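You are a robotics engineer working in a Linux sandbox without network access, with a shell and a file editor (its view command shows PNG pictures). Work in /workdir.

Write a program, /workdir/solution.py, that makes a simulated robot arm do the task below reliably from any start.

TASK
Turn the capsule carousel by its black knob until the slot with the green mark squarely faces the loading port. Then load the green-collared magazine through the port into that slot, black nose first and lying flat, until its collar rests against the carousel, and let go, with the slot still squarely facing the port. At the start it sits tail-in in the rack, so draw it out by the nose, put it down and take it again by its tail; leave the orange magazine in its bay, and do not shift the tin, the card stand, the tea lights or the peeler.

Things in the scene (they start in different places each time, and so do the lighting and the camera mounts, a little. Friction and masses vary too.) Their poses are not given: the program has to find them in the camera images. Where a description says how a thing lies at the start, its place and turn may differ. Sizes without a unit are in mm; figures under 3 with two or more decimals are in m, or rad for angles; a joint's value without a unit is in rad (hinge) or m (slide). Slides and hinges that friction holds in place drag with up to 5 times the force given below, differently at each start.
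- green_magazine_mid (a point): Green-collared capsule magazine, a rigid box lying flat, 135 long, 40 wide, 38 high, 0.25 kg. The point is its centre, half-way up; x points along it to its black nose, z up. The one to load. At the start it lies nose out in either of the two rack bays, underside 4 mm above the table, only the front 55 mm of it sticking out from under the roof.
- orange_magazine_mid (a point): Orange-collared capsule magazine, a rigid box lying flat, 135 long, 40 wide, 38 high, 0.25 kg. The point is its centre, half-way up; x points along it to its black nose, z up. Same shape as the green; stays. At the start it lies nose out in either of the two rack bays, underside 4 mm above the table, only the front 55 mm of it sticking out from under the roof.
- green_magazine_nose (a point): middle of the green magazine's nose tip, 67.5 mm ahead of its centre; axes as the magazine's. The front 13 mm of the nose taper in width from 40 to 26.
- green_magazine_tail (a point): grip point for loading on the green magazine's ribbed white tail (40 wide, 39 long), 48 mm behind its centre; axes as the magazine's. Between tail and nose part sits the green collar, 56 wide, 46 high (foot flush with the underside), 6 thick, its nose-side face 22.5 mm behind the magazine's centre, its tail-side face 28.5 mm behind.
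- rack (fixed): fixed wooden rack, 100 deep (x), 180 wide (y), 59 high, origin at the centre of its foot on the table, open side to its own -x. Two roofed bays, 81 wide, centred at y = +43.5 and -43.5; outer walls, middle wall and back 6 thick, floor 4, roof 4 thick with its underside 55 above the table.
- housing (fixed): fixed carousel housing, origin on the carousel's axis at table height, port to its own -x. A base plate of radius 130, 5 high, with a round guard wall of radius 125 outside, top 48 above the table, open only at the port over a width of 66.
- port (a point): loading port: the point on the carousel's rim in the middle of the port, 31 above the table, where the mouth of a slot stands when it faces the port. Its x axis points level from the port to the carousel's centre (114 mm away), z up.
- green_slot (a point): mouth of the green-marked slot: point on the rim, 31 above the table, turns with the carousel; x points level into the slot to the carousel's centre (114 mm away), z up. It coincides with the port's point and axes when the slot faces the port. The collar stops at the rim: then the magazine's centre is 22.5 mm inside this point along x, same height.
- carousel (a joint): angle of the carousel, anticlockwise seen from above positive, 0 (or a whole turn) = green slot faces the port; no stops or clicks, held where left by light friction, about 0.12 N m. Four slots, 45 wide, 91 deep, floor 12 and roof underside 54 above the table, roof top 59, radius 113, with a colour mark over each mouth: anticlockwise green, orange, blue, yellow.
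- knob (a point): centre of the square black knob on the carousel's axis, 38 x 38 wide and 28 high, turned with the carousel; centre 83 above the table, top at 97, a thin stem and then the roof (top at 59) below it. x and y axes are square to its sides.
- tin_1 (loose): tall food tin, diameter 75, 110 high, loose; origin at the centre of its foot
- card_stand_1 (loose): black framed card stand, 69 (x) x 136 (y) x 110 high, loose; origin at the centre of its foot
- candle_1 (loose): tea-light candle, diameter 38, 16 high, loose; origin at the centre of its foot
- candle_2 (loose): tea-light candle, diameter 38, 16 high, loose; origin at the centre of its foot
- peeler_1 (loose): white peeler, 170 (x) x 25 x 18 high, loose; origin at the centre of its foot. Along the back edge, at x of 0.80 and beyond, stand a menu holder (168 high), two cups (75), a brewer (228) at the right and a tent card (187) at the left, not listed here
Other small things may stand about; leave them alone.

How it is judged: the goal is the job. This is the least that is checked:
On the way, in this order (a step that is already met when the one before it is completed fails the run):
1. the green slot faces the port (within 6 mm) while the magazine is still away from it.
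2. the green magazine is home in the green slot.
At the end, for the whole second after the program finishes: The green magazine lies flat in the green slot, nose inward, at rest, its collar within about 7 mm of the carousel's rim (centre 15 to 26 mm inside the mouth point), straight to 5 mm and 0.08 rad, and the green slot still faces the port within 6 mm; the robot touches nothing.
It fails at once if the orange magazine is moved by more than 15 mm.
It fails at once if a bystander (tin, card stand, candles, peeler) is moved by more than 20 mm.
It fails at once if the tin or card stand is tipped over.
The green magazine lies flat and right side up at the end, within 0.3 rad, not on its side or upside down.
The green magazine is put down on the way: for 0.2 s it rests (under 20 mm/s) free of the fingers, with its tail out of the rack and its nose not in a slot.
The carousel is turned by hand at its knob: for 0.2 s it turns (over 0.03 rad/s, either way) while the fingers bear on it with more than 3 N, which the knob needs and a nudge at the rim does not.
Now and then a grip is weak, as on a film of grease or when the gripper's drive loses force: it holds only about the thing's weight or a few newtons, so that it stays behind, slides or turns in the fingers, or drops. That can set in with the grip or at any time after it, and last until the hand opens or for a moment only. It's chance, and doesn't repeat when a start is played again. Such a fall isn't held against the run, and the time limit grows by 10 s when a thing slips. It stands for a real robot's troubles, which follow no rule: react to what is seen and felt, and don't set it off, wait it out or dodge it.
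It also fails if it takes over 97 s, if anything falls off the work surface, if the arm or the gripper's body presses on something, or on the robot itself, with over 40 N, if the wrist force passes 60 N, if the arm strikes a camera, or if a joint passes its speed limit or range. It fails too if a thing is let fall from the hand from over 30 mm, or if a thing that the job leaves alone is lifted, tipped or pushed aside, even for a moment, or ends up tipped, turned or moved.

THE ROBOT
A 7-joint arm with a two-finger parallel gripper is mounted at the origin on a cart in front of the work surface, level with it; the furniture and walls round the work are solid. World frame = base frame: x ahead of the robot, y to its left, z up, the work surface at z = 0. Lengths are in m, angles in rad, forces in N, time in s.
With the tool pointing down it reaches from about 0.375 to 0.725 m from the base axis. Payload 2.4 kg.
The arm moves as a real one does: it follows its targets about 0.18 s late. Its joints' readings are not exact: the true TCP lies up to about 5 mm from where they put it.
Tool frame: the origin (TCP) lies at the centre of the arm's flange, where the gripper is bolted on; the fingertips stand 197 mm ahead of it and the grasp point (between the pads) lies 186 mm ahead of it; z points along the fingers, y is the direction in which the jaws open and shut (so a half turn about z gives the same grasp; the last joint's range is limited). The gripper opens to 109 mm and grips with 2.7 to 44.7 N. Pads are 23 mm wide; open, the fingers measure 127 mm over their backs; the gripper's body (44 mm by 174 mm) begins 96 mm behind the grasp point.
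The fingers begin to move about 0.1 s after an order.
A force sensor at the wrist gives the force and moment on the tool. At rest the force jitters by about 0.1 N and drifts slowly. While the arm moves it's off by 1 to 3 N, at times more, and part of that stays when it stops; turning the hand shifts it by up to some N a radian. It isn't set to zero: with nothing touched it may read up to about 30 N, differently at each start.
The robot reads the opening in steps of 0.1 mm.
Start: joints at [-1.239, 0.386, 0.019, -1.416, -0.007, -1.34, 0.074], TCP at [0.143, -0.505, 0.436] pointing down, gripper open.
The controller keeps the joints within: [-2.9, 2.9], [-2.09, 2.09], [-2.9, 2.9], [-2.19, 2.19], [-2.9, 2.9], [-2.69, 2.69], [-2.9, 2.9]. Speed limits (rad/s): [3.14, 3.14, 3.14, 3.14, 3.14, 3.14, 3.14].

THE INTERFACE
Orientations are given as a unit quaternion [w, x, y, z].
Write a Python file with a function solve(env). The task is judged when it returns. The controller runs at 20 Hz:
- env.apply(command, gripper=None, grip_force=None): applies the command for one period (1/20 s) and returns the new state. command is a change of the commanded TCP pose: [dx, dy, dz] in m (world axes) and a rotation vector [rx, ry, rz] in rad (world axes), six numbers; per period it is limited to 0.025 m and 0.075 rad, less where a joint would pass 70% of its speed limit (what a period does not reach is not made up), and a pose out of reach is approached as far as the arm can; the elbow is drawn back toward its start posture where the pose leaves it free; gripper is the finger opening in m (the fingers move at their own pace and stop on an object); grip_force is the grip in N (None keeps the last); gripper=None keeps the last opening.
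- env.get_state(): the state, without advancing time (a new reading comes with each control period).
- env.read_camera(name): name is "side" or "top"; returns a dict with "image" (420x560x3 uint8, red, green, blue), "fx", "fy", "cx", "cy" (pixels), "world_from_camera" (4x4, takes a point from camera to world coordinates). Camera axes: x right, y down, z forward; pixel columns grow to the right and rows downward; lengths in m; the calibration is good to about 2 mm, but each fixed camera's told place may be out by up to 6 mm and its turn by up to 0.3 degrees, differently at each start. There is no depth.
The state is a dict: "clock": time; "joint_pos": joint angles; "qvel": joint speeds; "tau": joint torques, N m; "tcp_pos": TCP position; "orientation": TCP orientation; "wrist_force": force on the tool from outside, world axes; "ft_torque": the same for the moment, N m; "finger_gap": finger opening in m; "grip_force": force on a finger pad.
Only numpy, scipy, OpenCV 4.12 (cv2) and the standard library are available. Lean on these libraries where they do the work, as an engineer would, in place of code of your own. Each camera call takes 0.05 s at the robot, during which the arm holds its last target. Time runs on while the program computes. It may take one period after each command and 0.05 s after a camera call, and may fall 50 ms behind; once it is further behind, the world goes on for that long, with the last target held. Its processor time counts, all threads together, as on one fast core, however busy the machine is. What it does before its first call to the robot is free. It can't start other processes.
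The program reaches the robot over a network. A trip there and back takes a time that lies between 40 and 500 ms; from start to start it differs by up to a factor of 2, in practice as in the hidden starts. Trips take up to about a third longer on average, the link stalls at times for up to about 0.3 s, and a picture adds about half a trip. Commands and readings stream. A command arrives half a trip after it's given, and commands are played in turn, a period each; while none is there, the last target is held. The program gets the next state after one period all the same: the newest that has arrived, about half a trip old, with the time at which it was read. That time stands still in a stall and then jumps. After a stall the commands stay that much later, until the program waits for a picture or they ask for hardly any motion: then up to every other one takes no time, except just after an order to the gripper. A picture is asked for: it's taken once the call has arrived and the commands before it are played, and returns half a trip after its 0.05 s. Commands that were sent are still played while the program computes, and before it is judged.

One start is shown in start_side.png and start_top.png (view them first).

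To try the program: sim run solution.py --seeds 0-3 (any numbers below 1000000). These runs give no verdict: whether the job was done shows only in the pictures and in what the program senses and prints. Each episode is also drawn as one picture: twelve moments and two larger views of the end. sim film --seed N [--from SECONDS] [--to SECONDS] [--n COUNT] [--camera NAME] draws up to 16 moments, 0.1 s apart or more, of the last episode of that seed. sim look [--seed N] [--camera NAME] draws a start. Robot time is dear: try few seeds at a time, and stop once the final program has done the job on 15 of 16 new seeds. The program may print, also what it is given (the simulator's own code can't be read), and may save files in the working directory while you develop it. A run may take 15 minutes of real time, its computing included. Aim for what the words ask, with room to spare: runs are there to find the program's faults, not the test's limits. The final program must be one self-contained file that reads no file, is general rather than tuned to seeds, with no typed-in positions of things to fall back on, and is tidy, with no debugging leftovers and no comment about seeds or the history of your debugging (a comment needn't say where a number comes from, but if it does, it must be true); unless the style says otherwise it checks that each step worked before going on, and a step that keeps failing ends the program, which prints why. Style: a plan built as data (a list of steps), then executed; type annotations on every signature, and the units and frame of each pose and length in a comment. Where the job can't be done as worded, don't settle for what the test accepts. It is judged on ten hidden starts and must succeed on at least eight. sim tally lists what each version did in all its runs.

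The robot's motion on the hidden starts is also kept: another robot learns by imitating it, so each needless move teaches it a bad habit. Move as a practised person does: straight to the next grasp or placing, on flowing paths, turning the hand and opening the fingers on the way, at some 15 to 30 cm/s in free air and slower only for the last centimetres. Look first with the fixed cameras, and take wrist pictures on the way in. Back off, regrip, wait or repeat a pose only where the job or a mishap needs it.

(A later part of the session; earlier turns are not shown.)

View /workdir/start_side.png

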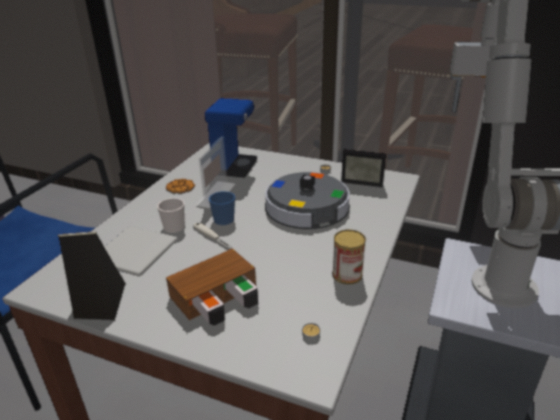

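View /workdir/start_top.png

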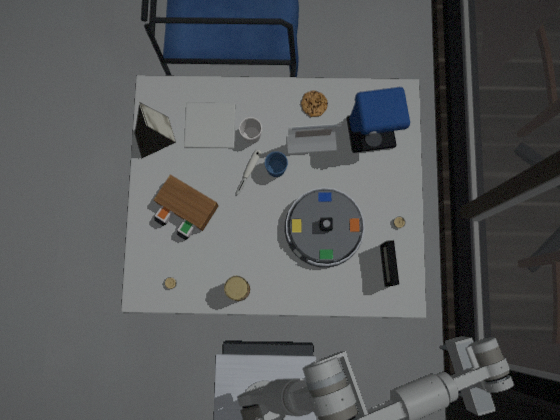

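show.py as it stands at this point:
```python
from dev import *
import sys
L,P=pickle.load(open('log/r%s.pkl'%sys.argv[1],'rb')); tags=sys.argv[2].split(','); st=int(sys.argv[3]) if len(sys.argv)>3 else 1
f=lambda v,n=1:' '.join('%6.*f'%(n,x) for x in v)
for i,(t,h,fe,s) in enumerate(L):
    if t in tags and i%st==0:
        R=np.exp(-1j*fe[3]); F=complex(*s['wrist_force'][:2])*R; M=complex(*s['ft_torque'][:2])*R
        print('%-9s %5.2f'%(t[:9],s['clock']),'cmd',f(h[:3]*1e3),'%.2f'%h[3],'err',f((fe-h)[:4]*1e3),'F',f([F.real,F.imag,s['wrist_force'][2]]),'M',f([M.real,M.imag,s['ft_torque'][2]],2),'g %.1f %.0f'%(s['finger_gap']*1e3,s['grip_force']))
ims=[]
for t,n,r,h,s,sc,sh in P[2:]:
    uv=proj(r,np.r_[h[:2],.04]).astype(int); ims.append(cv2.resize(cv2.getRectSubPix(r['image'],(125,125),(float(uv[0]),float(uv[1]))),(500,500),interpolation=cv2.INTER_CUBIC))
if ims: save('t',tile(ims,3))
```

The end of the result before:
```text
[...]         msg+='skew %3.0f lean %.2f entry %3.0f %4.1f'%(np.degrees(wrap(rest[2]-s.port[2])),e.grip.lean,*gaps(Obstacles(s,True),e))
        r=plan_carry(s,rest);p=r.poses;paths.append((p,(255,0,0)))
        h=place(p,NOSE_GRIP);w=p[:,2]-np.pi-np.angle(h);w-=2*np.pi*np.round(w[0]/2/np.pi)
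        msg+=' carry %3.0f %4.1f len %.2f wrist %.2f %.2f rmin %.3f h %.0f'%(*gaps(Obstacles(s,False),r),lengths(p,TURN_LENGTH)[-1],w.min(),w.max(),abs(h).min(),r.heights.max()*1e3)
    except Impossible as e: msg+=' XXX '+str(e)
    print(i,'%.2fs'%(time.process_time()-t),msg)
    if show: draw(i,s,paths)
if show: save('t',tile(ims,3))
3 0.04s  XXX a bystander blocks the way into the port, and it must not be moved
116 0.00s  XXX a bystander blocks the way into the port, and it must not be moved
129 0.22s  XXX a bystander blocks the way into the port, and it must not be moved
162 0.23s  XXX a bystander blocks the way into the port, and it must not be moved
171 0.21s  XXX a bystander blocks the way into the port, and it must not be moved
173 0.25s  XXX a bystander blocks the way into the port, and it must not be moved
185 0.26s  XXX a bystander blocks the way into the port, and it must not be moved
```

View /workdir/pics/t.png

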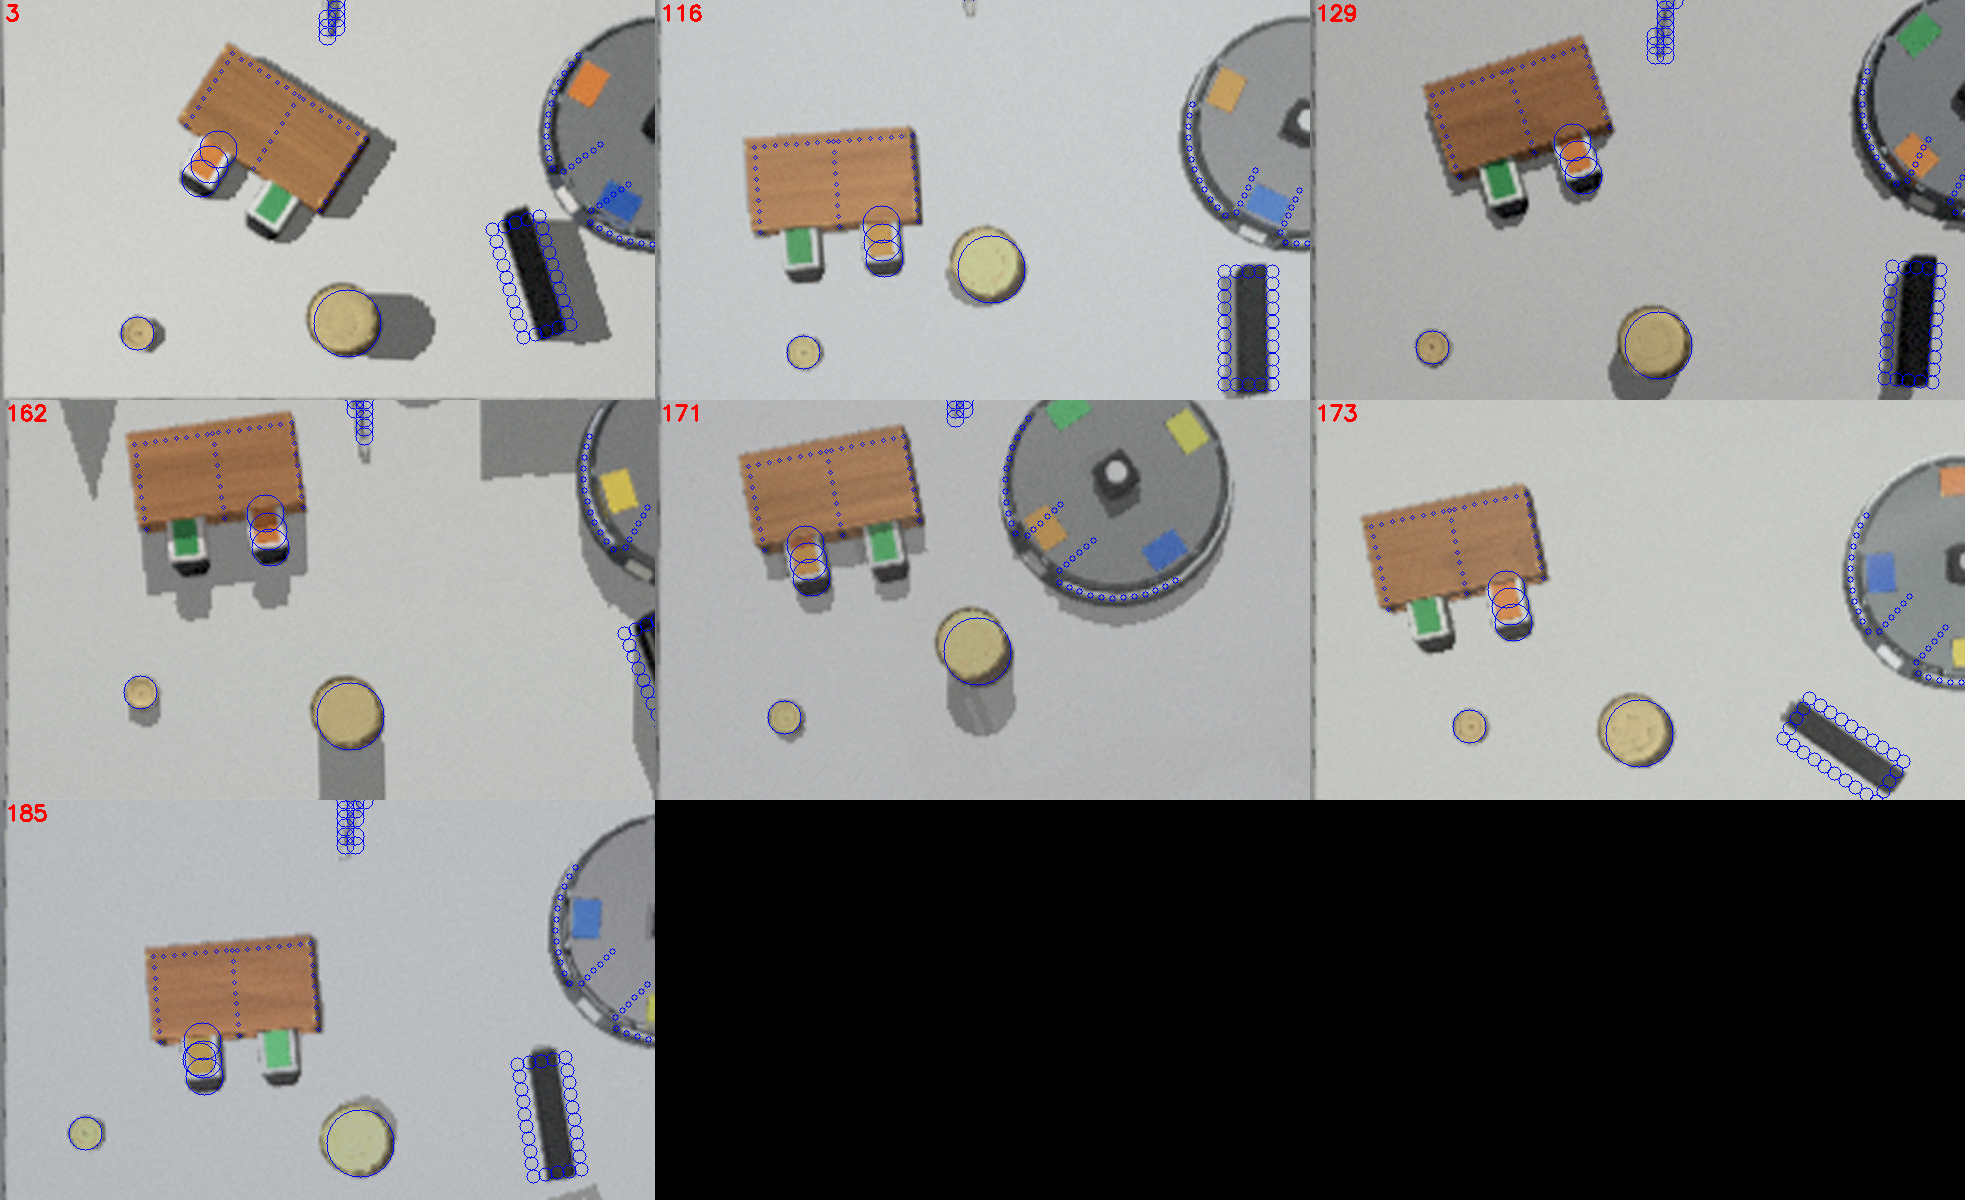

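```bash
cd /workdir && export OMP_NUM_THREADS=1; python tplan.py 126 149 165 2 187 175 | cat; sim run logged.py --seeds 1,126,149,165
```

View /workdir/pics/t.png

```text
126 0.06s skew   0 lean 0.33 entry  55  7.8 carry  37  6.5 len 0.38 wrist -0.41 2.71 rmin 0.373 h 128
149 0.11s skew  24 lean 0.22 entry   8  0.9 carry  20 11.2 len 0.50 wrist -0.76 3.01 rmin 0.413 h 128
165 0.06s skew   0 lean 0.00 entry  66  7.8 carry  25  7.0 len 0.27 wrist -0.11 2.87 rmin 0.480 h 8
2 0.07s skew   0 lean 0.00 entry  44  7.8 carry  21  7.0 len 0.66 wrist -1.51 2.80 rmin 0.417 h 128
187 0.11s skew  28 lean 0.11 entry  16  2.2 carry  26  9.2 len 0.50 wrist -0.73 3.31 rmin 0.440 h 8
175 0.06s skew   0 lean 0.00 entry  70  7.8 carry  17  6.4 len 0.56 wrist -1.91 2.18 rmin 0.483 h 77
seed 1: stopped at 24.72 s: the force at the wrist passed 60 N (24.72 s, 0.45 s of it while the program computed)
  peaks (forces smoothed over 0.04 s; joint_speed as a share of its limit): {'wrist_N': 63.5, 'joint_speed': 0.45}
  printed:
    0.3 survey axis 0.6457 -0.1151 turn -128 skew 0 h 128
    7.1 turn_knob offset 3.6 -8.4 grip 44
    7.5 release_knob slot err mm 1.3
    13.6 carry_to_port grip 21 []
    While trying to draw the magazine out and put it down: the magazine slipped in the fingers.
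    14.0 inspect seen-held -2.1 -0.0 0.0deg depth -500.5 match [1.0] slot 1.3
    22.2 carry_to_port grip 44 [1.0]
    22.5 inspect seen-held 0.2 1.3 -11.5deg depth -33.6 match [0.99] slot 1.3
    log 14
seed 126: ran (24.33 s, 0.32 s of it while the program computed)
  peaks (forces smoothed over 0.04 s; joint_speed as a share of its limit): {'wrist_N': 12.8, 'joint_speed': 0.46}
  printed:
    0.3 survey axis 0.5299 -0.0682 turn -79 skew 0 h 128
    6.0 turn_knob offset -2.9 2.5 grip 44
    6.9 release_knob slot err mm -0.2
    16.2 carry_to_port grip 44 [0.95]
    16.6 inspect seen-held -3.7 -0.0 0.0deg depth -35.9 match [0.95] slot -0.2
    21.6 push_home depth 88.5 lean 0.33 lift 13.8 grip 44
    23.0 inspect seen-held 2.0 -0.0 0.0deg depth 90.5 match [0.99] slot 0.9
    Done: the green magazine is home and its slot faces the port.
    log 15
seed 149: stopped at 22.14 s: the force at the wrist passed 60 N (22.14 s, 0.46 s of it while the program computed)
  peaks (forces smoothed over 0.04 s; joint_speed as a share of its limit): {'wrist_N': 64.47, 'joint_speed': 0.43}
  printed:
    0.3 survey axis 0.5858 -0.0702 turn -166 skew 24 h 128
    7.4 turn_knob offset 4.1 1.1 grip 44
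    8.2 release_knob slot err mm -0.1
    18.7 carry_to_port grip 44 [0.93]
    19.1 inspect seen-held -1.6 14.7 -3.2deg depth -35.6 match [0.95] slot -0.1
    log 13
seed 165: ran (28.42 s, 0.33 s of it while the program computed)
  peaks (forces smoothed over 0.04 s; joint_speed as a share of its limit): {'wrist_N': 15.45, 'joint_speed': 0.41}
  printed:
    0.2 survey axis 0.6475 -0.1573 turn 88 skew 0 h 8
    6.4 turn_knob offset -0.0 4.1 grip 44
    6.8 release_knob slot err mm 0.0
    14.0 carry_to_port grip 44 []
    14.4 inspect seen-held -0.8 0.0 0.0deg depth -32.8 match [0.97] slot 0.0
    19.5 push_home depth -4.4 lean 0.00 lift 12.8 grip 44
    While trying to load the magazine by its tail: the magazine stuck with its nose -4 mm past the rim.
    20.9 inspect seen-held -6.5 0.0 0.0deg depth -38.5 match [0.98] slot 0.9
    25.5 push_home depth 91.2 lean 0.00 lift 13.6 grip 44
    27.1 inspect seen-held 0.2 -0.0 0.0deg depth 91.4 match [0.99] slot -0.4
    Done: the green magazine is home and its slot faces the port.
    log 16
seed 1 drawn, picture: /workdir/pics/film_35_1.png
seed 126 drawn, picture: /workdir/pics/film_35_126.png
seed 149 drawn, picture: /workdir/pics/film_35_149.png
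seed 165 drawn, picture: /workdir/pics/film_35_165.png
4 run
```

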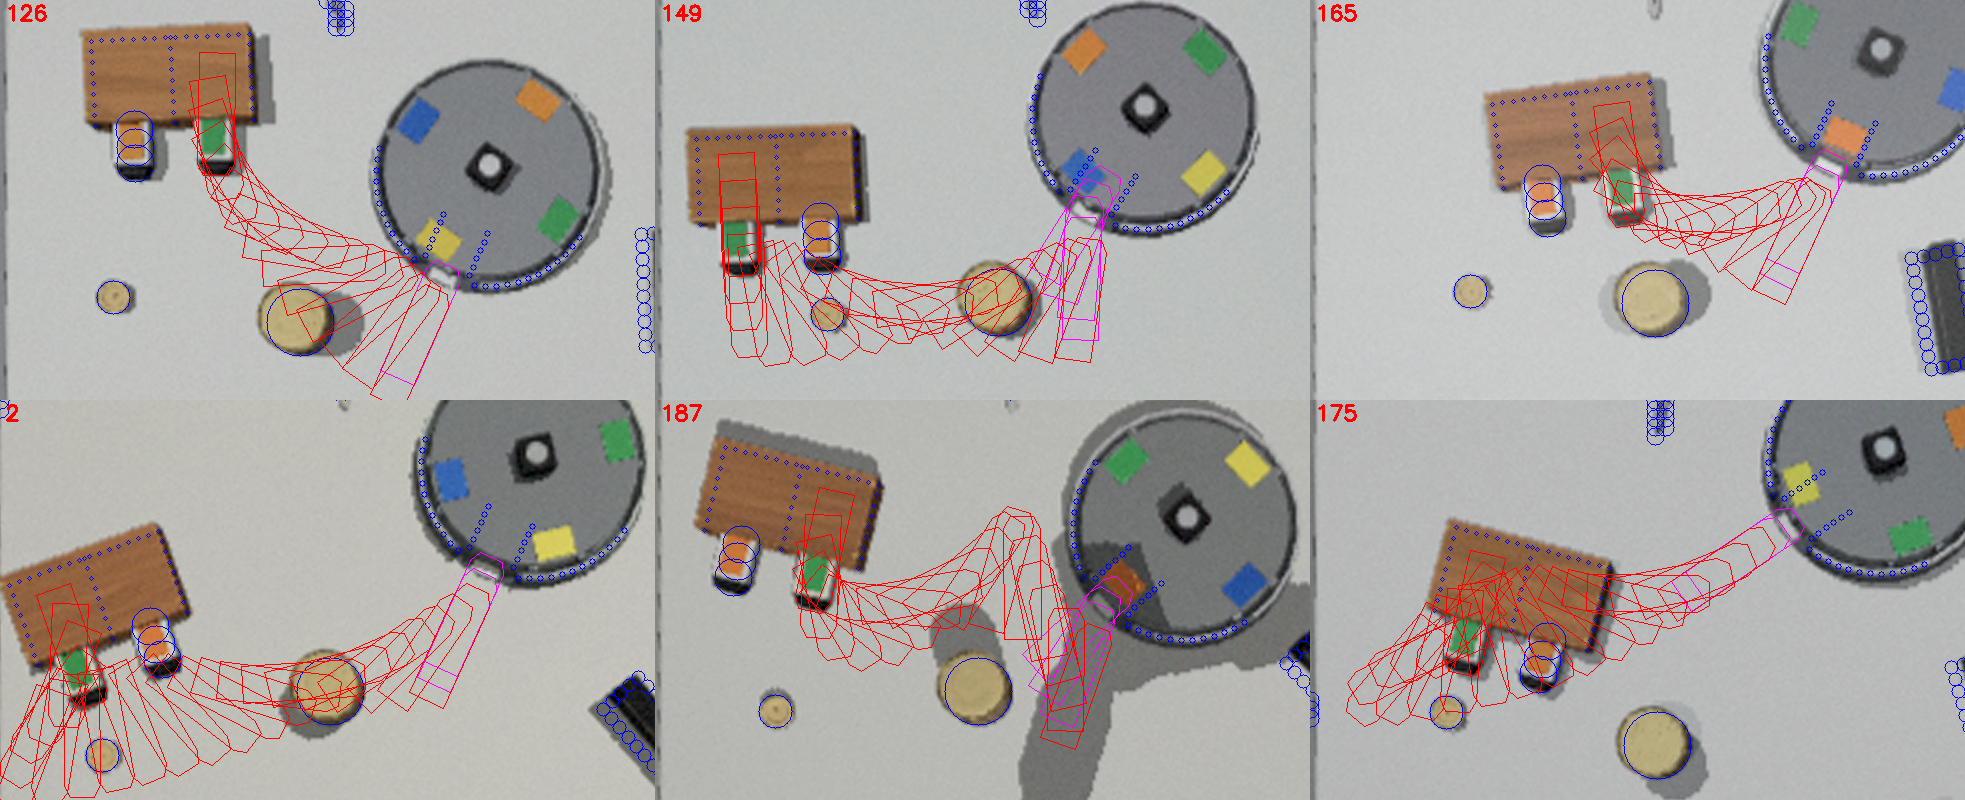

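```bash
cd /workdir && export OMP_NUM_THREADS=1; python show.py 14 carry_to_port,let_go,take_tail 2 | tail -62; cp pics/t.png pics/t14.png; python show.py 13 carry_to_port,let_go,take_tail 2 | tail -62
```

View /workdir/pics/t14.png

View /workdir/pics/t.png

```text
carry_to_ 18.36 cmd  364.4  295.5  154.0 -0.08 err   -2.5   38.4    3.2 -261.8 F    6.1   -4.1   -7.4 M  -0.01   0.16  -0.04 g 39.9 44
carry_to_ 18.46 cmd  366.1  280.7  154.0 0.02 err   -3.4   38.5    3.3 -262.1 F    5.2   -4.3   -7.3 M  -0.01   0.17  -0.05 g 39.9 44
carry_to_ 18.56 cmd  368.1  265.9  154.0 0.12 err   -4.3   38.6    3.3 -262.7 F    4.0   -4.5   -7.2 M  -0.01   0.18  -0.06 g 39.9 44
carry_to_ 18.66 cmd  370.5  251.1  154.0 0.21 err   -5.2   38.5    3.3 -263.0 F    4.0   -4.3   -7.8 M  -0.01   0.17  -0.05 g 39.9 44
carry_to_ 18.76 cmd  373.2  236.5  154.0 0.31 err   -6.1   38.4    3.3 -262.4 F    3.3   -3.5   -6.5 M  -0.01   0.18  -0.04 g 39.9 44
carry_to_ 18.86 cmd  376.3  221.9  154.0 0.41 err   -6.9   38.3    3.3 -261.7 F    2.5   -2.9   -6.6 M  -0.01   0.17  -0.05 g 39.9 44
carry_to_ 18.96 cmd  379.7  207.4  154.0 0.51 err   -7.8   38.0    3.3 -260.6 F    2.3   -3.0   -7.8 M   0.00   0.18  -0.05 g 39.9 44
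carry_to_ 19.06 cmd  383.4  193.1  154.0 0.61 err   -8.7   37.7    3.3 -259.2 F    0.8   -2.9   -8.1 M  -0.00   0.18  -0.04 g 39.9 44
carry_to_ 19.16 cmd  387.4  179.0  154.0 0.71 err   -9.5   37.3    3.3 -260.2 F   -0.5   -3.1   -8.2 M   0.00   0.18  -0.03 g 39.9 44
carry_to_ 19.26 cmd  391.7  165.0  154.0 0.81 err  -10.3   36.8    3.3 -260.0 F    0.8   -3.3   -8.0 M   0.01   0.19  -0.03 g 39.9 44
carry_to_ 19.36 cmd  396.2  151.3  154.0 0.91 err  -11.0   36.3    3.3 -260.4 F    0.2   -1.7   -8.1 M   0.01   0.19  -0.02 g 39.9 44
carry_to_ 19.46 cmd  400.9  137.9  154.0 1.01 err  -11.7   35.7    3.3 -261.1 F   -0.1   -1.8   -7.3 M   0.00   0.19  -0.02 g 39.9 44
carry_to_ 19.56 cmd  405.9  124.7  154.0 1.11 err  -12.3   35.1    3.3 -261.7 F   -0.4   -0.8   -8.1 M   0.02   0.19  -0.01 g 39.9 44
carry_to_ 19.66 cmd  411.0  111.8  154.0 1.21 err  -12.9   34.4    3.3 -262.3 F   -1.9    1.2   -7.1 M   0.01   0.18   0.01 g 39.9 44
carry_to_ 19.76 cmd  416.3   99.2  154.0 1.31 err  -13.6   33.5    3.3 -263.3 F   -0.9   -0.2   -7.0 M   0.02   0.19   0.01 g 39.9 44
carry_to_ 19.86 cmd  421.7   86.9  154.0 1.41 err  -15.0   32.4    3.3 -264.1 F   -1.5    1.5   -7.9 M   0.04   0.22   0.02 g 39.9 44
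carry_to_ 19.96 cmd  427.2   74.9  154.0 1.51 err  -15.5   31.5    3.8 -264.7 F   -0.7    2.3   -7.2 M   0.03   0.20   0.03 g 39.9 44
carry_to_ 20.06 cmd  432.7   63.3  154.0 1.61 err  -15.8   30.7    3.9 -265.3 F   -1.0    4.6   -7.0 M   0.03   0.20   0.05 g 39.9 44
carry_to_ 20.16 cmd  438.2   52.0  154.0 1.71 err  -15.9   29.8    4.0 -266.2 F   -0.3    4.2   -6.6 M   0.03   0.19   0.05 g 39.9 44
carry_to_ 20.26 cmd  443.7   41.1  154.0 1.82 err  -16.0   29.0    4.0 -266.9 F    0.0    3.3   -7.5 M   0.03   0.19   0.06 g 39.9 44
carry_to_ 20.36 cmd  449.1   30.5  154.0 1.92 err  -15.9   28.1    4.0 -267.7 F   -0.4    5.1   -7.3 M   0.05   0.19   0.07 g 39.9 44
carry_to_ 20.46 cmd  454.4   20.2  154.0 2.02 err  -15.7   27.3    4.1 -268.5 F   -0.6    4.2   -9.0 M   0.05   0.19   0.08 g 39.9 44
carry_to_ 20.56 cmd  459.5   10.2  154.0 2.12 err  -15.5   26.4    4.1 -269.2 F   -0.4    6.2   -7.7 M   0.05   0.19   0.10 g 39.9 44
carry_to_ 20.66 cmd  464.4    0.5  154.0 2.23 err  -15.1   25.6    4.1 -269.8 F   -0.0    7.3   -7.9 M   0.06   0.18   0.11 g 39.9 44
carry_to_ 20.76 cmd  469.2   -8.9  154.0 2.33 err  -14.5   24.8    4.1 -270.4 F    0.5    7.4   -8.1 M   0.06   0.18   0.12 g 39.9 44
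carry_to_ 20.86 cmd  473.6  -18.0  153.9 2.43 err  -13.2   24.1    4.2 -270.9 F    0.6    7.9   -7.6 M   0.04   0.19   0.12 g 39.9 44
carry_to_ 20.96 cmd  477.7  -26.7  152.5 2.54 err  -12.2   23.3    5.7 -273.5 F    1.9    8.2   -8.2 M   0.06   0.17   0.12 g 39.9 44
carry_to_ 21.06 cmd  480.9  -33.9  147.6 2.62 err  -10.8   21.1   10.5 -254.3 F    2.4    8.7   -7.3 M   0.06   0.16   0.14 g 39.9 44
carry_to_ 21.16 cmd  483.0  -38.7  138.4 2.68 err   -8.5   17.0   18.9 -209.6 F    2.9    7.8   -7.9 M   0.07   0.15   0.15 g 39.9 44
carry_to_ 21.26 cmd  484.1  -41.2  121.9 2.71 err   -6.2   10.8   32.1 -150.5 F    4.4    8.4   -7.9 M   0.09   0.14   0.16 g 39.9 44
carry_to_ 21.36 cmd  484.2  -41.5  100.5 2.71 err   -3.0    2.7   47.1  -86.4 F    3.0    8.8   -7.1 M   0.07   0.24   0.16 g 39.9 44
carry_to_ 21.46 cmd  484.2  -41.5   79.3 2.71 err   -0.1   -3.3   56.5  -42.2 F    4.6    9.0   -6.6 M   0.11   0.15   0.16 g 39.9 44
carry_to_ 21.56 cmd  484.2  -41.5   62.5 2.71 err    1.5   -2.9   55.4  -17.1 F    4.5    9.6   -7.6 M   0.08   0.16   0.15 g 39.9 44
carry_to_ 21.66 cmd  484.2  -41.5   50.7 2.71 err    2.0   -2.0   47.2   -9.5 F    4.6    8.1   -7.3 M   0.06   0.15   0.17 g 39.9 44
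carry_to_ 21.76 cmd  484.2  -41.5   42.2 2.71 err    2.1   -1.9   37.4   -4.4 F    4.4    8.7   -7.6 M   0.08   0.15   0.16 g 39.9 44
carry_to_ 21.86 cmd  484.2  -41.5   35.7 2.71 err    2.0   -2.1   29.4   -2.9 F    4.6    8.9   -6.9 M   0.07   0.15   0.16 g 39.9 44
carry_to_ 21.96 cmd  484.2  -41.5   30.9 2.71 err    1.8   -2.2   22.9   -2.8 F    4.7    8.5   -8.2 M   0.08   0.15   0.16 g 39.9 44
carry_to_ 22.06 cmd  484.2  -41.5   27.3 2.71 err    0.7   -2.1   17.1   -2.9 F    4.0    8.7   -7.9 M   0.07   0.15   0.16 g 39.9 44
carry_to_ 22.16 cmd  484.2  -41.5   25.6 2.71 err    0.1   -2.0   11.7   -1.4 F    4.4    8.3   -7.9 M   0.07   0.15   0.15 g 39.9 44
let_go    22.26 cmd  484.2  -41.5   25.5 2.71 err   -0.4   -1.5    6.7   -0.4 F    4.1    8.0   -7.6 M   0.07   0.16   0.16 g 39.9 44
let_go    22.36 cmd  484.2  -41.5   25.5 2.71 err   -0.7   -0.9    3.5    0.3 F    4.5    8.7   -6.6 M   0.06   0.13   0.16 g 40.1 17
take_tail 22.64 cmd  484.2  -41.5   25.7 2.71 err   -1.4   -0.4    1.3    1.2 F    4.7    8.7   -4.7 M   0.07   0.06   0.15 g 63.6 0
take_tail 22.74 cmd  484.2  -41.5   28.9 2.71 err   -1.5   -0.4   -2.1    1.1 F    4.5    8.7   -5.0 M   0.06   0.05   0.15 g 64.0 0
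take_tail 22.84 cmd  484.2  -41.5   37.9 2.71 err   -1.6   -0.3  -11.1    1.0 F    4.6    8.2   -4.8 M   0.06   0.06   0.16 g 64.0 0
take_tail 22.94 cmd  484.2  -41.5   52.9 2.71 err   -2.5   -0.2  -25.4    0.9 F    4.6    8.0   -4.9 M   0.06   0.05   0.16 g 64.0 0
take_tail 23.04 cmd  484.2  -41.5   73.9 2.71 err   -3.0   -0.5  -39.9    0.5 F    4.5    8.5   -6.0 M   0.07   0.05   0.16 g 64.0 0
take_tail 23.14 cmd  484.2  -41.5   98.6 2.71 err   -2.3   -0.8  -52.0   -0.1 F    4.4    9.0   -6.3 M   0.09   0.08   0.16 g 64.0 0
take_tail 23.24 cmd  483.1  -40.8  119.4 2.71 err   -0.5   -1.5  -55.0    2.8 F    4.5    8.8   -4.8 M   0.07   0.06   0.17 g 64.0 0
take_tail 23.34 cmd  478.7  -38.1  133.9 2.70 err    4.4   -4.2  -47.8   15.0 F    5.5    9.3   -4.7 M   0.06   0.07   0.16 g 64.0 0
take_tail 23.44 cmd  470.9  -33.2  142.9 2.68 err   11.7   -8.8  -36.3   34.5 F    4.4    9.1   -5.1 M   0.10   0.09   0.15 g 64.0 0
take_tail 23.54 cmd  459.1  -25.8  147.3 2.64 err   20.8  -14.6  -23.8   60.4 F    4.3    8.3   -5.1 M   0.06   0.09   0.16 g 64.0 0
take_tail 23.64 cmd  443.3  -15.9  147.8 2.60 err   30.7  -20.7  -11.6   88.1 F    3.8    8.5   -5.3 M   0.02   0.18   0.16 g 64.0 0
take_tail 23.74 cmd  429.7   -7.4  145.1 2.56 err   36.3  -23.0   -0.6   99.3 F    3.9    9.3   -4.8 M   0.08   0.07   0.16 g 64.0 0
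take_tail 23.84 cmd  420.5   -1.6  137.8 2.54 err   32.1  -20.3   10.0   89.3 F    4.0    8.9   -4.7 M   0.08   0.06   0.16 g 64.0 0
take_tail 23.94 cmd  414.8    1.9  125.6 2.52 err   23.4  -14.8   21.9   67.2 F    3.4    7.9   -4.6 M   0.08   0.06   0.16 g 64.0 0
take_tail 24.04 cmd  412.7    3.3  107.1 2.51 err   14.5   -7.1   35.8   46.4 F    3.8    7.6   -4.7 M   0.09   0.04   0.15 g 64.0 0
take_tail 24.14 cmd  412.5    3.4   83.6 2.51 err    6.9   -2.8   50.3   23.7 F    4.7    8.1   -4.0 M   0.07   0.04   0.14 g 64.0 0
take_tail 24.24 cmd  412.5    3.4   62.6 2.51 err    3.1   -0.1   57.4   11.1 F    2.9    8.4   -4.4 M   0.07   0.04   0.14 g 64.0 0
take_tail 24.34 cmd  412.5    3.4   47.5 2.51 err    1.5    1.0   52.9    5.5 F    1.4    9.6   -4.9 M   0.07   0.06   0.15 g 64.0 0
take_tail 24.44 cmd  412.5    3.4   37.3 2.51 err    0.7    1.4   42.4    3.3 F    2.8    8.2   -5.1 M   0.06   0.06   0.16 g 64.0 0
take_tail 24.54 cmd  412.5    3.4   29.5 2.51 err    0.3    1.5   32.6    2.4 F    2.5    8.4   -6.2 M   0.07   0.06   0.15 g 64.0 0
take_tail 24.64 cmd  412.5    3.4   25.5 2.51 err    0.1    1.5   23.4    1.4 F   11.4    9.4   44.1 M   2.13  -1.80  -0.04 g 64.0 25
carry_to_ 15.67 cmd  372.5  178.3  154.0 1.26 err   -7.5   35.1    3.2 -245.1 F    6.2   12.3   -7.2 M  -0.09  -0.06  -0.52 g 39.8 44
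carry_to_ 15.77 cmd  376.2  165.0  154.0 1.36 err   -7.9   34.5    3.2 -245.9 F    6.7   13.4   -5.5 M  -0.09  -0.05  -0.52 g 39.8 44
carry_to_ 15.87 cmd  380.0  151.9  154.0 1.47 err   -8.2   33.9    3.2 -246.2 F    9.0   12.1   -6.5 M  -0.09  -0.06  -0.51 g 39.8 44
carry_to_ 15.97 cmd  383.8  139.3  154.0 1.57 err   -8.8   34.5    3.2 -254.8 F    7.9   11.8   -7.9 M  -0.08  -0.06  -0.50 g 39.8 44
carry_to_ 16.07 cmd  387.6  126.9  154.0 1.67 err   -8.6   32.9    3.2 -246.7 F    9.9   10.7   -7.1 M  -0.09  -0.05  -0.49 g 39.8 44
carry_to_ 16.17 cmd  391.5  114.9  154.0 1.77 err   -8.6   32.0    3.2 -247.5 F   10.1   10.4   -6.9 M  -0.09  -0.06  -0.46 g 39.8 44
carry_to_ 16.26 cmd  395.2  103.2  154.0 1.87 err   -8.5   31.2    3.2 -248.3 F   11.3    9.8   -7.4 M  -0.08  -0.06  -0.45 g 39.8 44
carry_to_ 16.37 cmd  398.9   91.8  154.0 1.97 err   -8.3   30.3    3.2 -249.1 F   11.8    9.1   -6.3 M  -0.08  -0.04  -0.43 g 39.8 44
carry_to_ 16.47 cmd  402.4   80.7  154.0 2.08 err   -8.3   29.3    3.2 -250.3 F   11.8    7.3   -5.6 M  -0.08  -0.06  -0.41 g 39.8 44
carry_to_ 16.57 cmd  405.7   70.0  154.0 2.18 err   -8.5   28.0    3.2 -251.9 F   12.4    9.0   -6.7 M  -0.05  -0.04  -0.38 g 39.8 44
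carry_to_ 16.67 cmd  408.9   59.5  154.0 2.28 err   -8.8   26.7    3.4 -253.6 F   11.6    6.0   -7.1 M  -0.07  -0.06  -0.35 g 39.8 44
carry_to_ 16.77 cmd  411.8   49.3  154.0 2.39 err   -8.2   26.0    3.6 -254.7 F   13.3    5.7   -6.3 M  -0.06  -0.03  -0.31 g 39.8 44
carry_to_ 16.87 cmd  414.4   39.4  154.0 2.49 err   -7.9   26.2    3.7 -263.9 F   13.4    4.5   -7.7 M  -0.06  -0.05  -0.28 g 39.8 44
carry_to_ 16.97 cmd  416.7   29.6  154.0 2.59 err   -6.9   24.7    3.7 -255.7 F   12.6    3.3   -7.3 M  -0.05  -0.05  -0.24 g 39.8 44
carry_to_ 17.07 cmd  418.7   20.1  154.0 2.70 err   -5.6   24.3    3.7 -255.9 F   13.9    2.2   -7.2 M  -0.07  -0.03  -0.20 g 39.8 44
carry_to_ 17.17 cmd  420.2   11.5  153.5 2.79 err   -4.1   23.2    4.2 -249.5 F   12.6    2.6   -5.5 M  -0.04  -0.04  -0.17 g 39.8 44
carry_to_ 17.27 cmd  421.1    5.1  151.4 2.86 err   -2.9   19.9    6.3 -216.9 F   11.3    1.5   -7.1 M  -0.03  -0.04  -0.13 g 39.8 44
carry_to_ 17.37 cmd  421.7    0.1  147.2 2.92 err   -1.9   15.6   10.1 -179.0 F   13.2    0.7   -6.4 M  -0.01  -0.06  -0.10 g 39.8 44
carry_to_ 17.47 cmd  422.2   -4.2  139.1 2.97 err   -0.9   11.0   16.8 -151.8 F   12.7   -0.5   -7.6 M   0.01  -0.06  -0.10 g 39.8 44
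carry_to_ 17.57 cmd  422.4   -6.6  127.8 3.00 err    1.3    7.2   25.4 -114.7 F   11.1   -0.4   -7.3 M  -0.03  -0.07  -0.04 g 39.8 44
carry_to_ 17.67 cmd  422.4   -7.2  115.9 3.00 err    2.1    4.3   30.8  -66.4 F   11.8   -0.4   -6.1 M  -0.04  -0.04  -0.04 g 39.8 44
carry_to_ 17.77 cmd  422.4   -7.2  103.9 3.00 err    2.4    1.0   33.1  -31.2 F   11.5   -1.3   -6.5 M   0.01  -0.05  -0.04 g 39.8 44
carry_to_ 17.87 cmd  422.4   -7.2   91.9 3.00 err    1.8   -1.3   33.4  -15.1 F   11.0   -1.3   -7.8 M  -0.02  -0.05  -0.04 g 39.8 44
carry_to_ 17.97 cmd  422.4   -7.2   79.9 3.00 err    2.0   -1.2   34.5   -8.3 F    9.5   -1.8   -7.0 M  -0.03  -0.07  -0.03 g 39.8 44
carry_to_ 18.07 cmd  422.4   -7.2   67.9 3.00 err    2.2   -1.3   33.6   -3.5 F   11.1   -1.0   -6.5 M  -0.03  -0.05  -0.03 g 39.8 44
carry_to_ 18.17 cmd  422.4   -7.2   56.1 3.00 err    2.3   -1.4   33.4   -2.7 F   11.4   -2.1   -7.4 M  -0.03  -0.07  -0.03 g 39.8 44
carry_to_ 18.27 cmd  422.4   -7.2   46.2 3.00 err    2.4   -1.5   31.2   -2.6 F   12.2   -1.1   -7.3 M  -0.03  -0.05  -0.03 g 39.8 44
carry_to_ 18.37 cmd  422.4   -7.2   38.8 3.00 err    2.5   -1.6   26.9   -2.6 F   10.9   -2.0   -7.2 M  -0.04  -0.05  -0.02 g 39.8 44
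carry_to_ 18.47 cmd  422.4   -7.2   33.1 3.00 err    2.2   -1.6   22.0   -2.5 F   11.5   -0.6   -8.9 M  -0.03  -0.07  -0.03 g 39.8 44
carry_to_ 18.56 cmd  422.4   -7.2   29.0 3.00 err    1.0   -1.4   16.9   -1.9 F   11.7   -1.5   -6.9 M  -0.03  -0.06  -0.03 g 39.8 44
carry_to_ 18.67 cmd  422.4   -7.2   26.2 3.00 err    0.2   -1.1   12.4   -0.9 F   11.3   -1.3   -7.0 M  -0.03  -0.06  -0.03 g 39.8 44
let_go    18.77 cmd  422.4   -7.2   25.5 3.00 err   -0.3   -0.8    7.8   -0.1 F   11.0   -1.5   -7.1 M  -0.03  -0.06  -0.03 g 39.8 44
let_go    18.87 cmd  422.4   -7.2   25.5 3.00 err   -0.7   -0.6    4.1    0.4 F   11.0   -2.1   -3.7 M  -0.07  -0.23  -0.03 g 39.8 44
take_tail 19.23 cmd  422.4   -7.2   25.5 3.00 err   -1.6   -0.6    1.6    1.3 F   11.1   -1.8   -4.9 M  -0.04  -0.13  -0.04 g 63.9 0
take_tail 19.32 cmd  422.4   -7.2   26.7 3.00 err   -1.3   -0.5    0.1    1.1 F   11.1   -1.7   -4.8 M  -0.03  -0.13  -0.04 g 64.0 0
take_tail 19.43 cmd  422.4   -7.2   32.6 3.00 err   -1.3   -0.5   -5.8    1.1 F   11.0   -1.8   -4.9 M  -0.03  -0.12  -0.03 g 64.0 0
take_tail 19.52 cmd  422.4   -7.2   43.5 3.00 err   -1.5   -0.5  -16.6    1.0 F   11.5   -1.7   -4.9 M  -0.03  -0.12  -0.04 g 64.0 0
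take_tail 19.62 cmd  422.4   -7.2   55.5 3.00 err   -3.5   -0.8  -24.9    1.4 F   11.6   -2.3   -4.9 M  -0.02  -0.15  -0.02 g 64.0 0
take_tail 19.73 cmd  422.4   -7.2   67.5 3.00 err   -3.0   -0.6  -27.9    1.4 F   12.0   -1.6   -3.4 M  -0.03  -0.12  -0.03 g 64.0 0
take_tail 19.82 cmd  422.4   -7.2   79.5 3.00 err   -1.4   -0.4  -28.5    1.4 F   12.3   -1.9   -4.3 M  -0.03  -0.12  -0.02 g 64.0 0
take_tail 19.93 cmd  422.4   -7.2   91.5 3.00 err   -0.7   -0.3  -28.8    1.2 F   11.9   -1.9   -5.2 M  -0.04  -0.13  -0.03 g 64.0 0
take_tail 20.02 cmd  422.4   -7.2  103.5 3.00 err   -0.9   -0.4  -28.9    1.1 F   11.4   -1.7   -4.9 M  -0.04  -0.13  -0.04 g 64.0 0
take_tail 20.12 cmd  422.0   -7.0  115.5 3.00 err   -0.8   -0.6  -29.9    1.4 F   10.5   -2.8   -4.3 M  -0.03  -0.12  -0.03 g 64.0 0
take_tail 20.23 cmd  419.9   -6.3  127.2 3.00 err    1.1   -1.4  -28.7    2.7 F   10.8   -3.3   -4.6 M  -0.03  -0.11  -0.04 g 64.0 0
take_tail 20.32 cmd  414.9   -4.6  137.7 3.00 err    5.8   -3.0  -27.2    5.6 F   11.3   -1.6   -5.6 M  -0.03  -0.12  -0.03 g 64.0 0
take_tail 20.43 cmd  406.5   -1.7  144.8 2.99 err   13.1   -5.2  -22.6    9.8 F   11.7   -0.9   -4.5 M  -0.03  -0.11  -0.03 g 58.0 0
take_tail 20.52 cmd  396.5    1.8  147.6 2.99 err   19.1   -7.3  -14.7   13.6 F   10.5   -1.0   -4.2 M  -0.03  -0.11  -0.03 g 51.0 0
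take_tail 20.62 cmd  386.1    5.4  148.0 2.98 err   22.7   -8.5   -6.9   16.7 F   11.2   -2.8   -4.5 M  -0.03  -0.11  -0.03 g 50.1 0
take_tail 20.73 cmd  375.6    8.9  148.0 2.97 err   24.3   -9.5   -2.3   16.8 F   11.7   -2.2   -4.1 M  -0.03  -0.11  -0.03 g 50.0 0
take_tail 20.82 cmd  365.2   12.5  147.9 2.97 err   25.5   -9.8    0.3   16.1 F   10.9   -1.7   -4.4 M  -0.04  -0.06  -0.04 g 50.0 0
take_tail 20.92 cmd  354.9   16.1  146.1 2.96 err   26.0   -9.6    3.1   16.2 F   11.7   -2.2   -3.9 M  -0.03  -0.08  -0.06 g 50.0 0
take_tail 21.02 cmd  345.8   19.2  140.4 2.95 err   24.2   -9.0    8.7   15.7 F   11.8   -2.6   -3.4 M  -0.03  -0.08  -0.04 g 50.0 0
take_tail 21.12 cmd  339.6   21.3  130.8 2.95 err   19.8   -7.5   16.8   13.5 F   12.1   -0.9   -4.0 M  -0.04  -0.06  -0.05 g 50.0 0
take_tail 21.23 cmd  336.7   22.4  119.3 2.95 err   13.5   -5.2   24.6   10.1 F   12.1   -1.8   -4.0 M  -0.03  -0.08  -0.05 g 50.0 0
take_tail 21.32 cmd  335.9   22.6  107.4 2.95 err    6.8   -2.2   28.7    8.7 F   12.4   -2.2   -3.4 M  -0.11  -0.07  -0.06 g 50.0 0
take_tail 21.43 cmd  335.9   22.6   95.4 2.95 err    2.5   -0.4   30.2    6.2 F   12.1   -1.7   -3.7 M  -0.04  -0.06  -0.05 g 50.0 0
take_tail 21.52 cmd  335.9   22.6   83.4 2.95 err    0.4    0.5   31.6    3.9 F   11.4   -1.0   -3.0 M  -0.04  -0.04  -0.05 g 50.0 0
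take_tail 21.62 cmd  335.9   22.6   71.4 2.95 err   -0.6    0.8   30.8    3.1 F   11.0   -2.2   -4.0 M  -0.04  -0.04  -0.06 g 50.0 0
take_tail 21.73 cmd  335.9   22.6   59.4 2.95 err   -0.9    0.8   30.8    2.7 F   12.9   -2.6   -3.0 M  -0.04  -0.04  -0.05 g 50.0 0
take_tail 21.82 cmd  335.9   22.6   47.8 2.95 err   -1.0    0.8   30.4    2.5 F   11.9   -1.4   -2.7 M  -0.04  -0.04  -0.04 g 50.0 0
take_tail 21.93 cmd  335.9   22.6   38.8 2.95 err   -1.0    0.8   27.5    2.4 F   11.5   -1.5   -2.8 M  -0.03  -0.04  -0.04 g 50.0 0
take_tail 22.02 cmd  335.9   22.6   31.9 2.95 err   -1.1    0.8   22.9    2.4 F   11.2   -1.5   -2.8 M  -0.04  -0.04  -0.06 g 50.0 0
```

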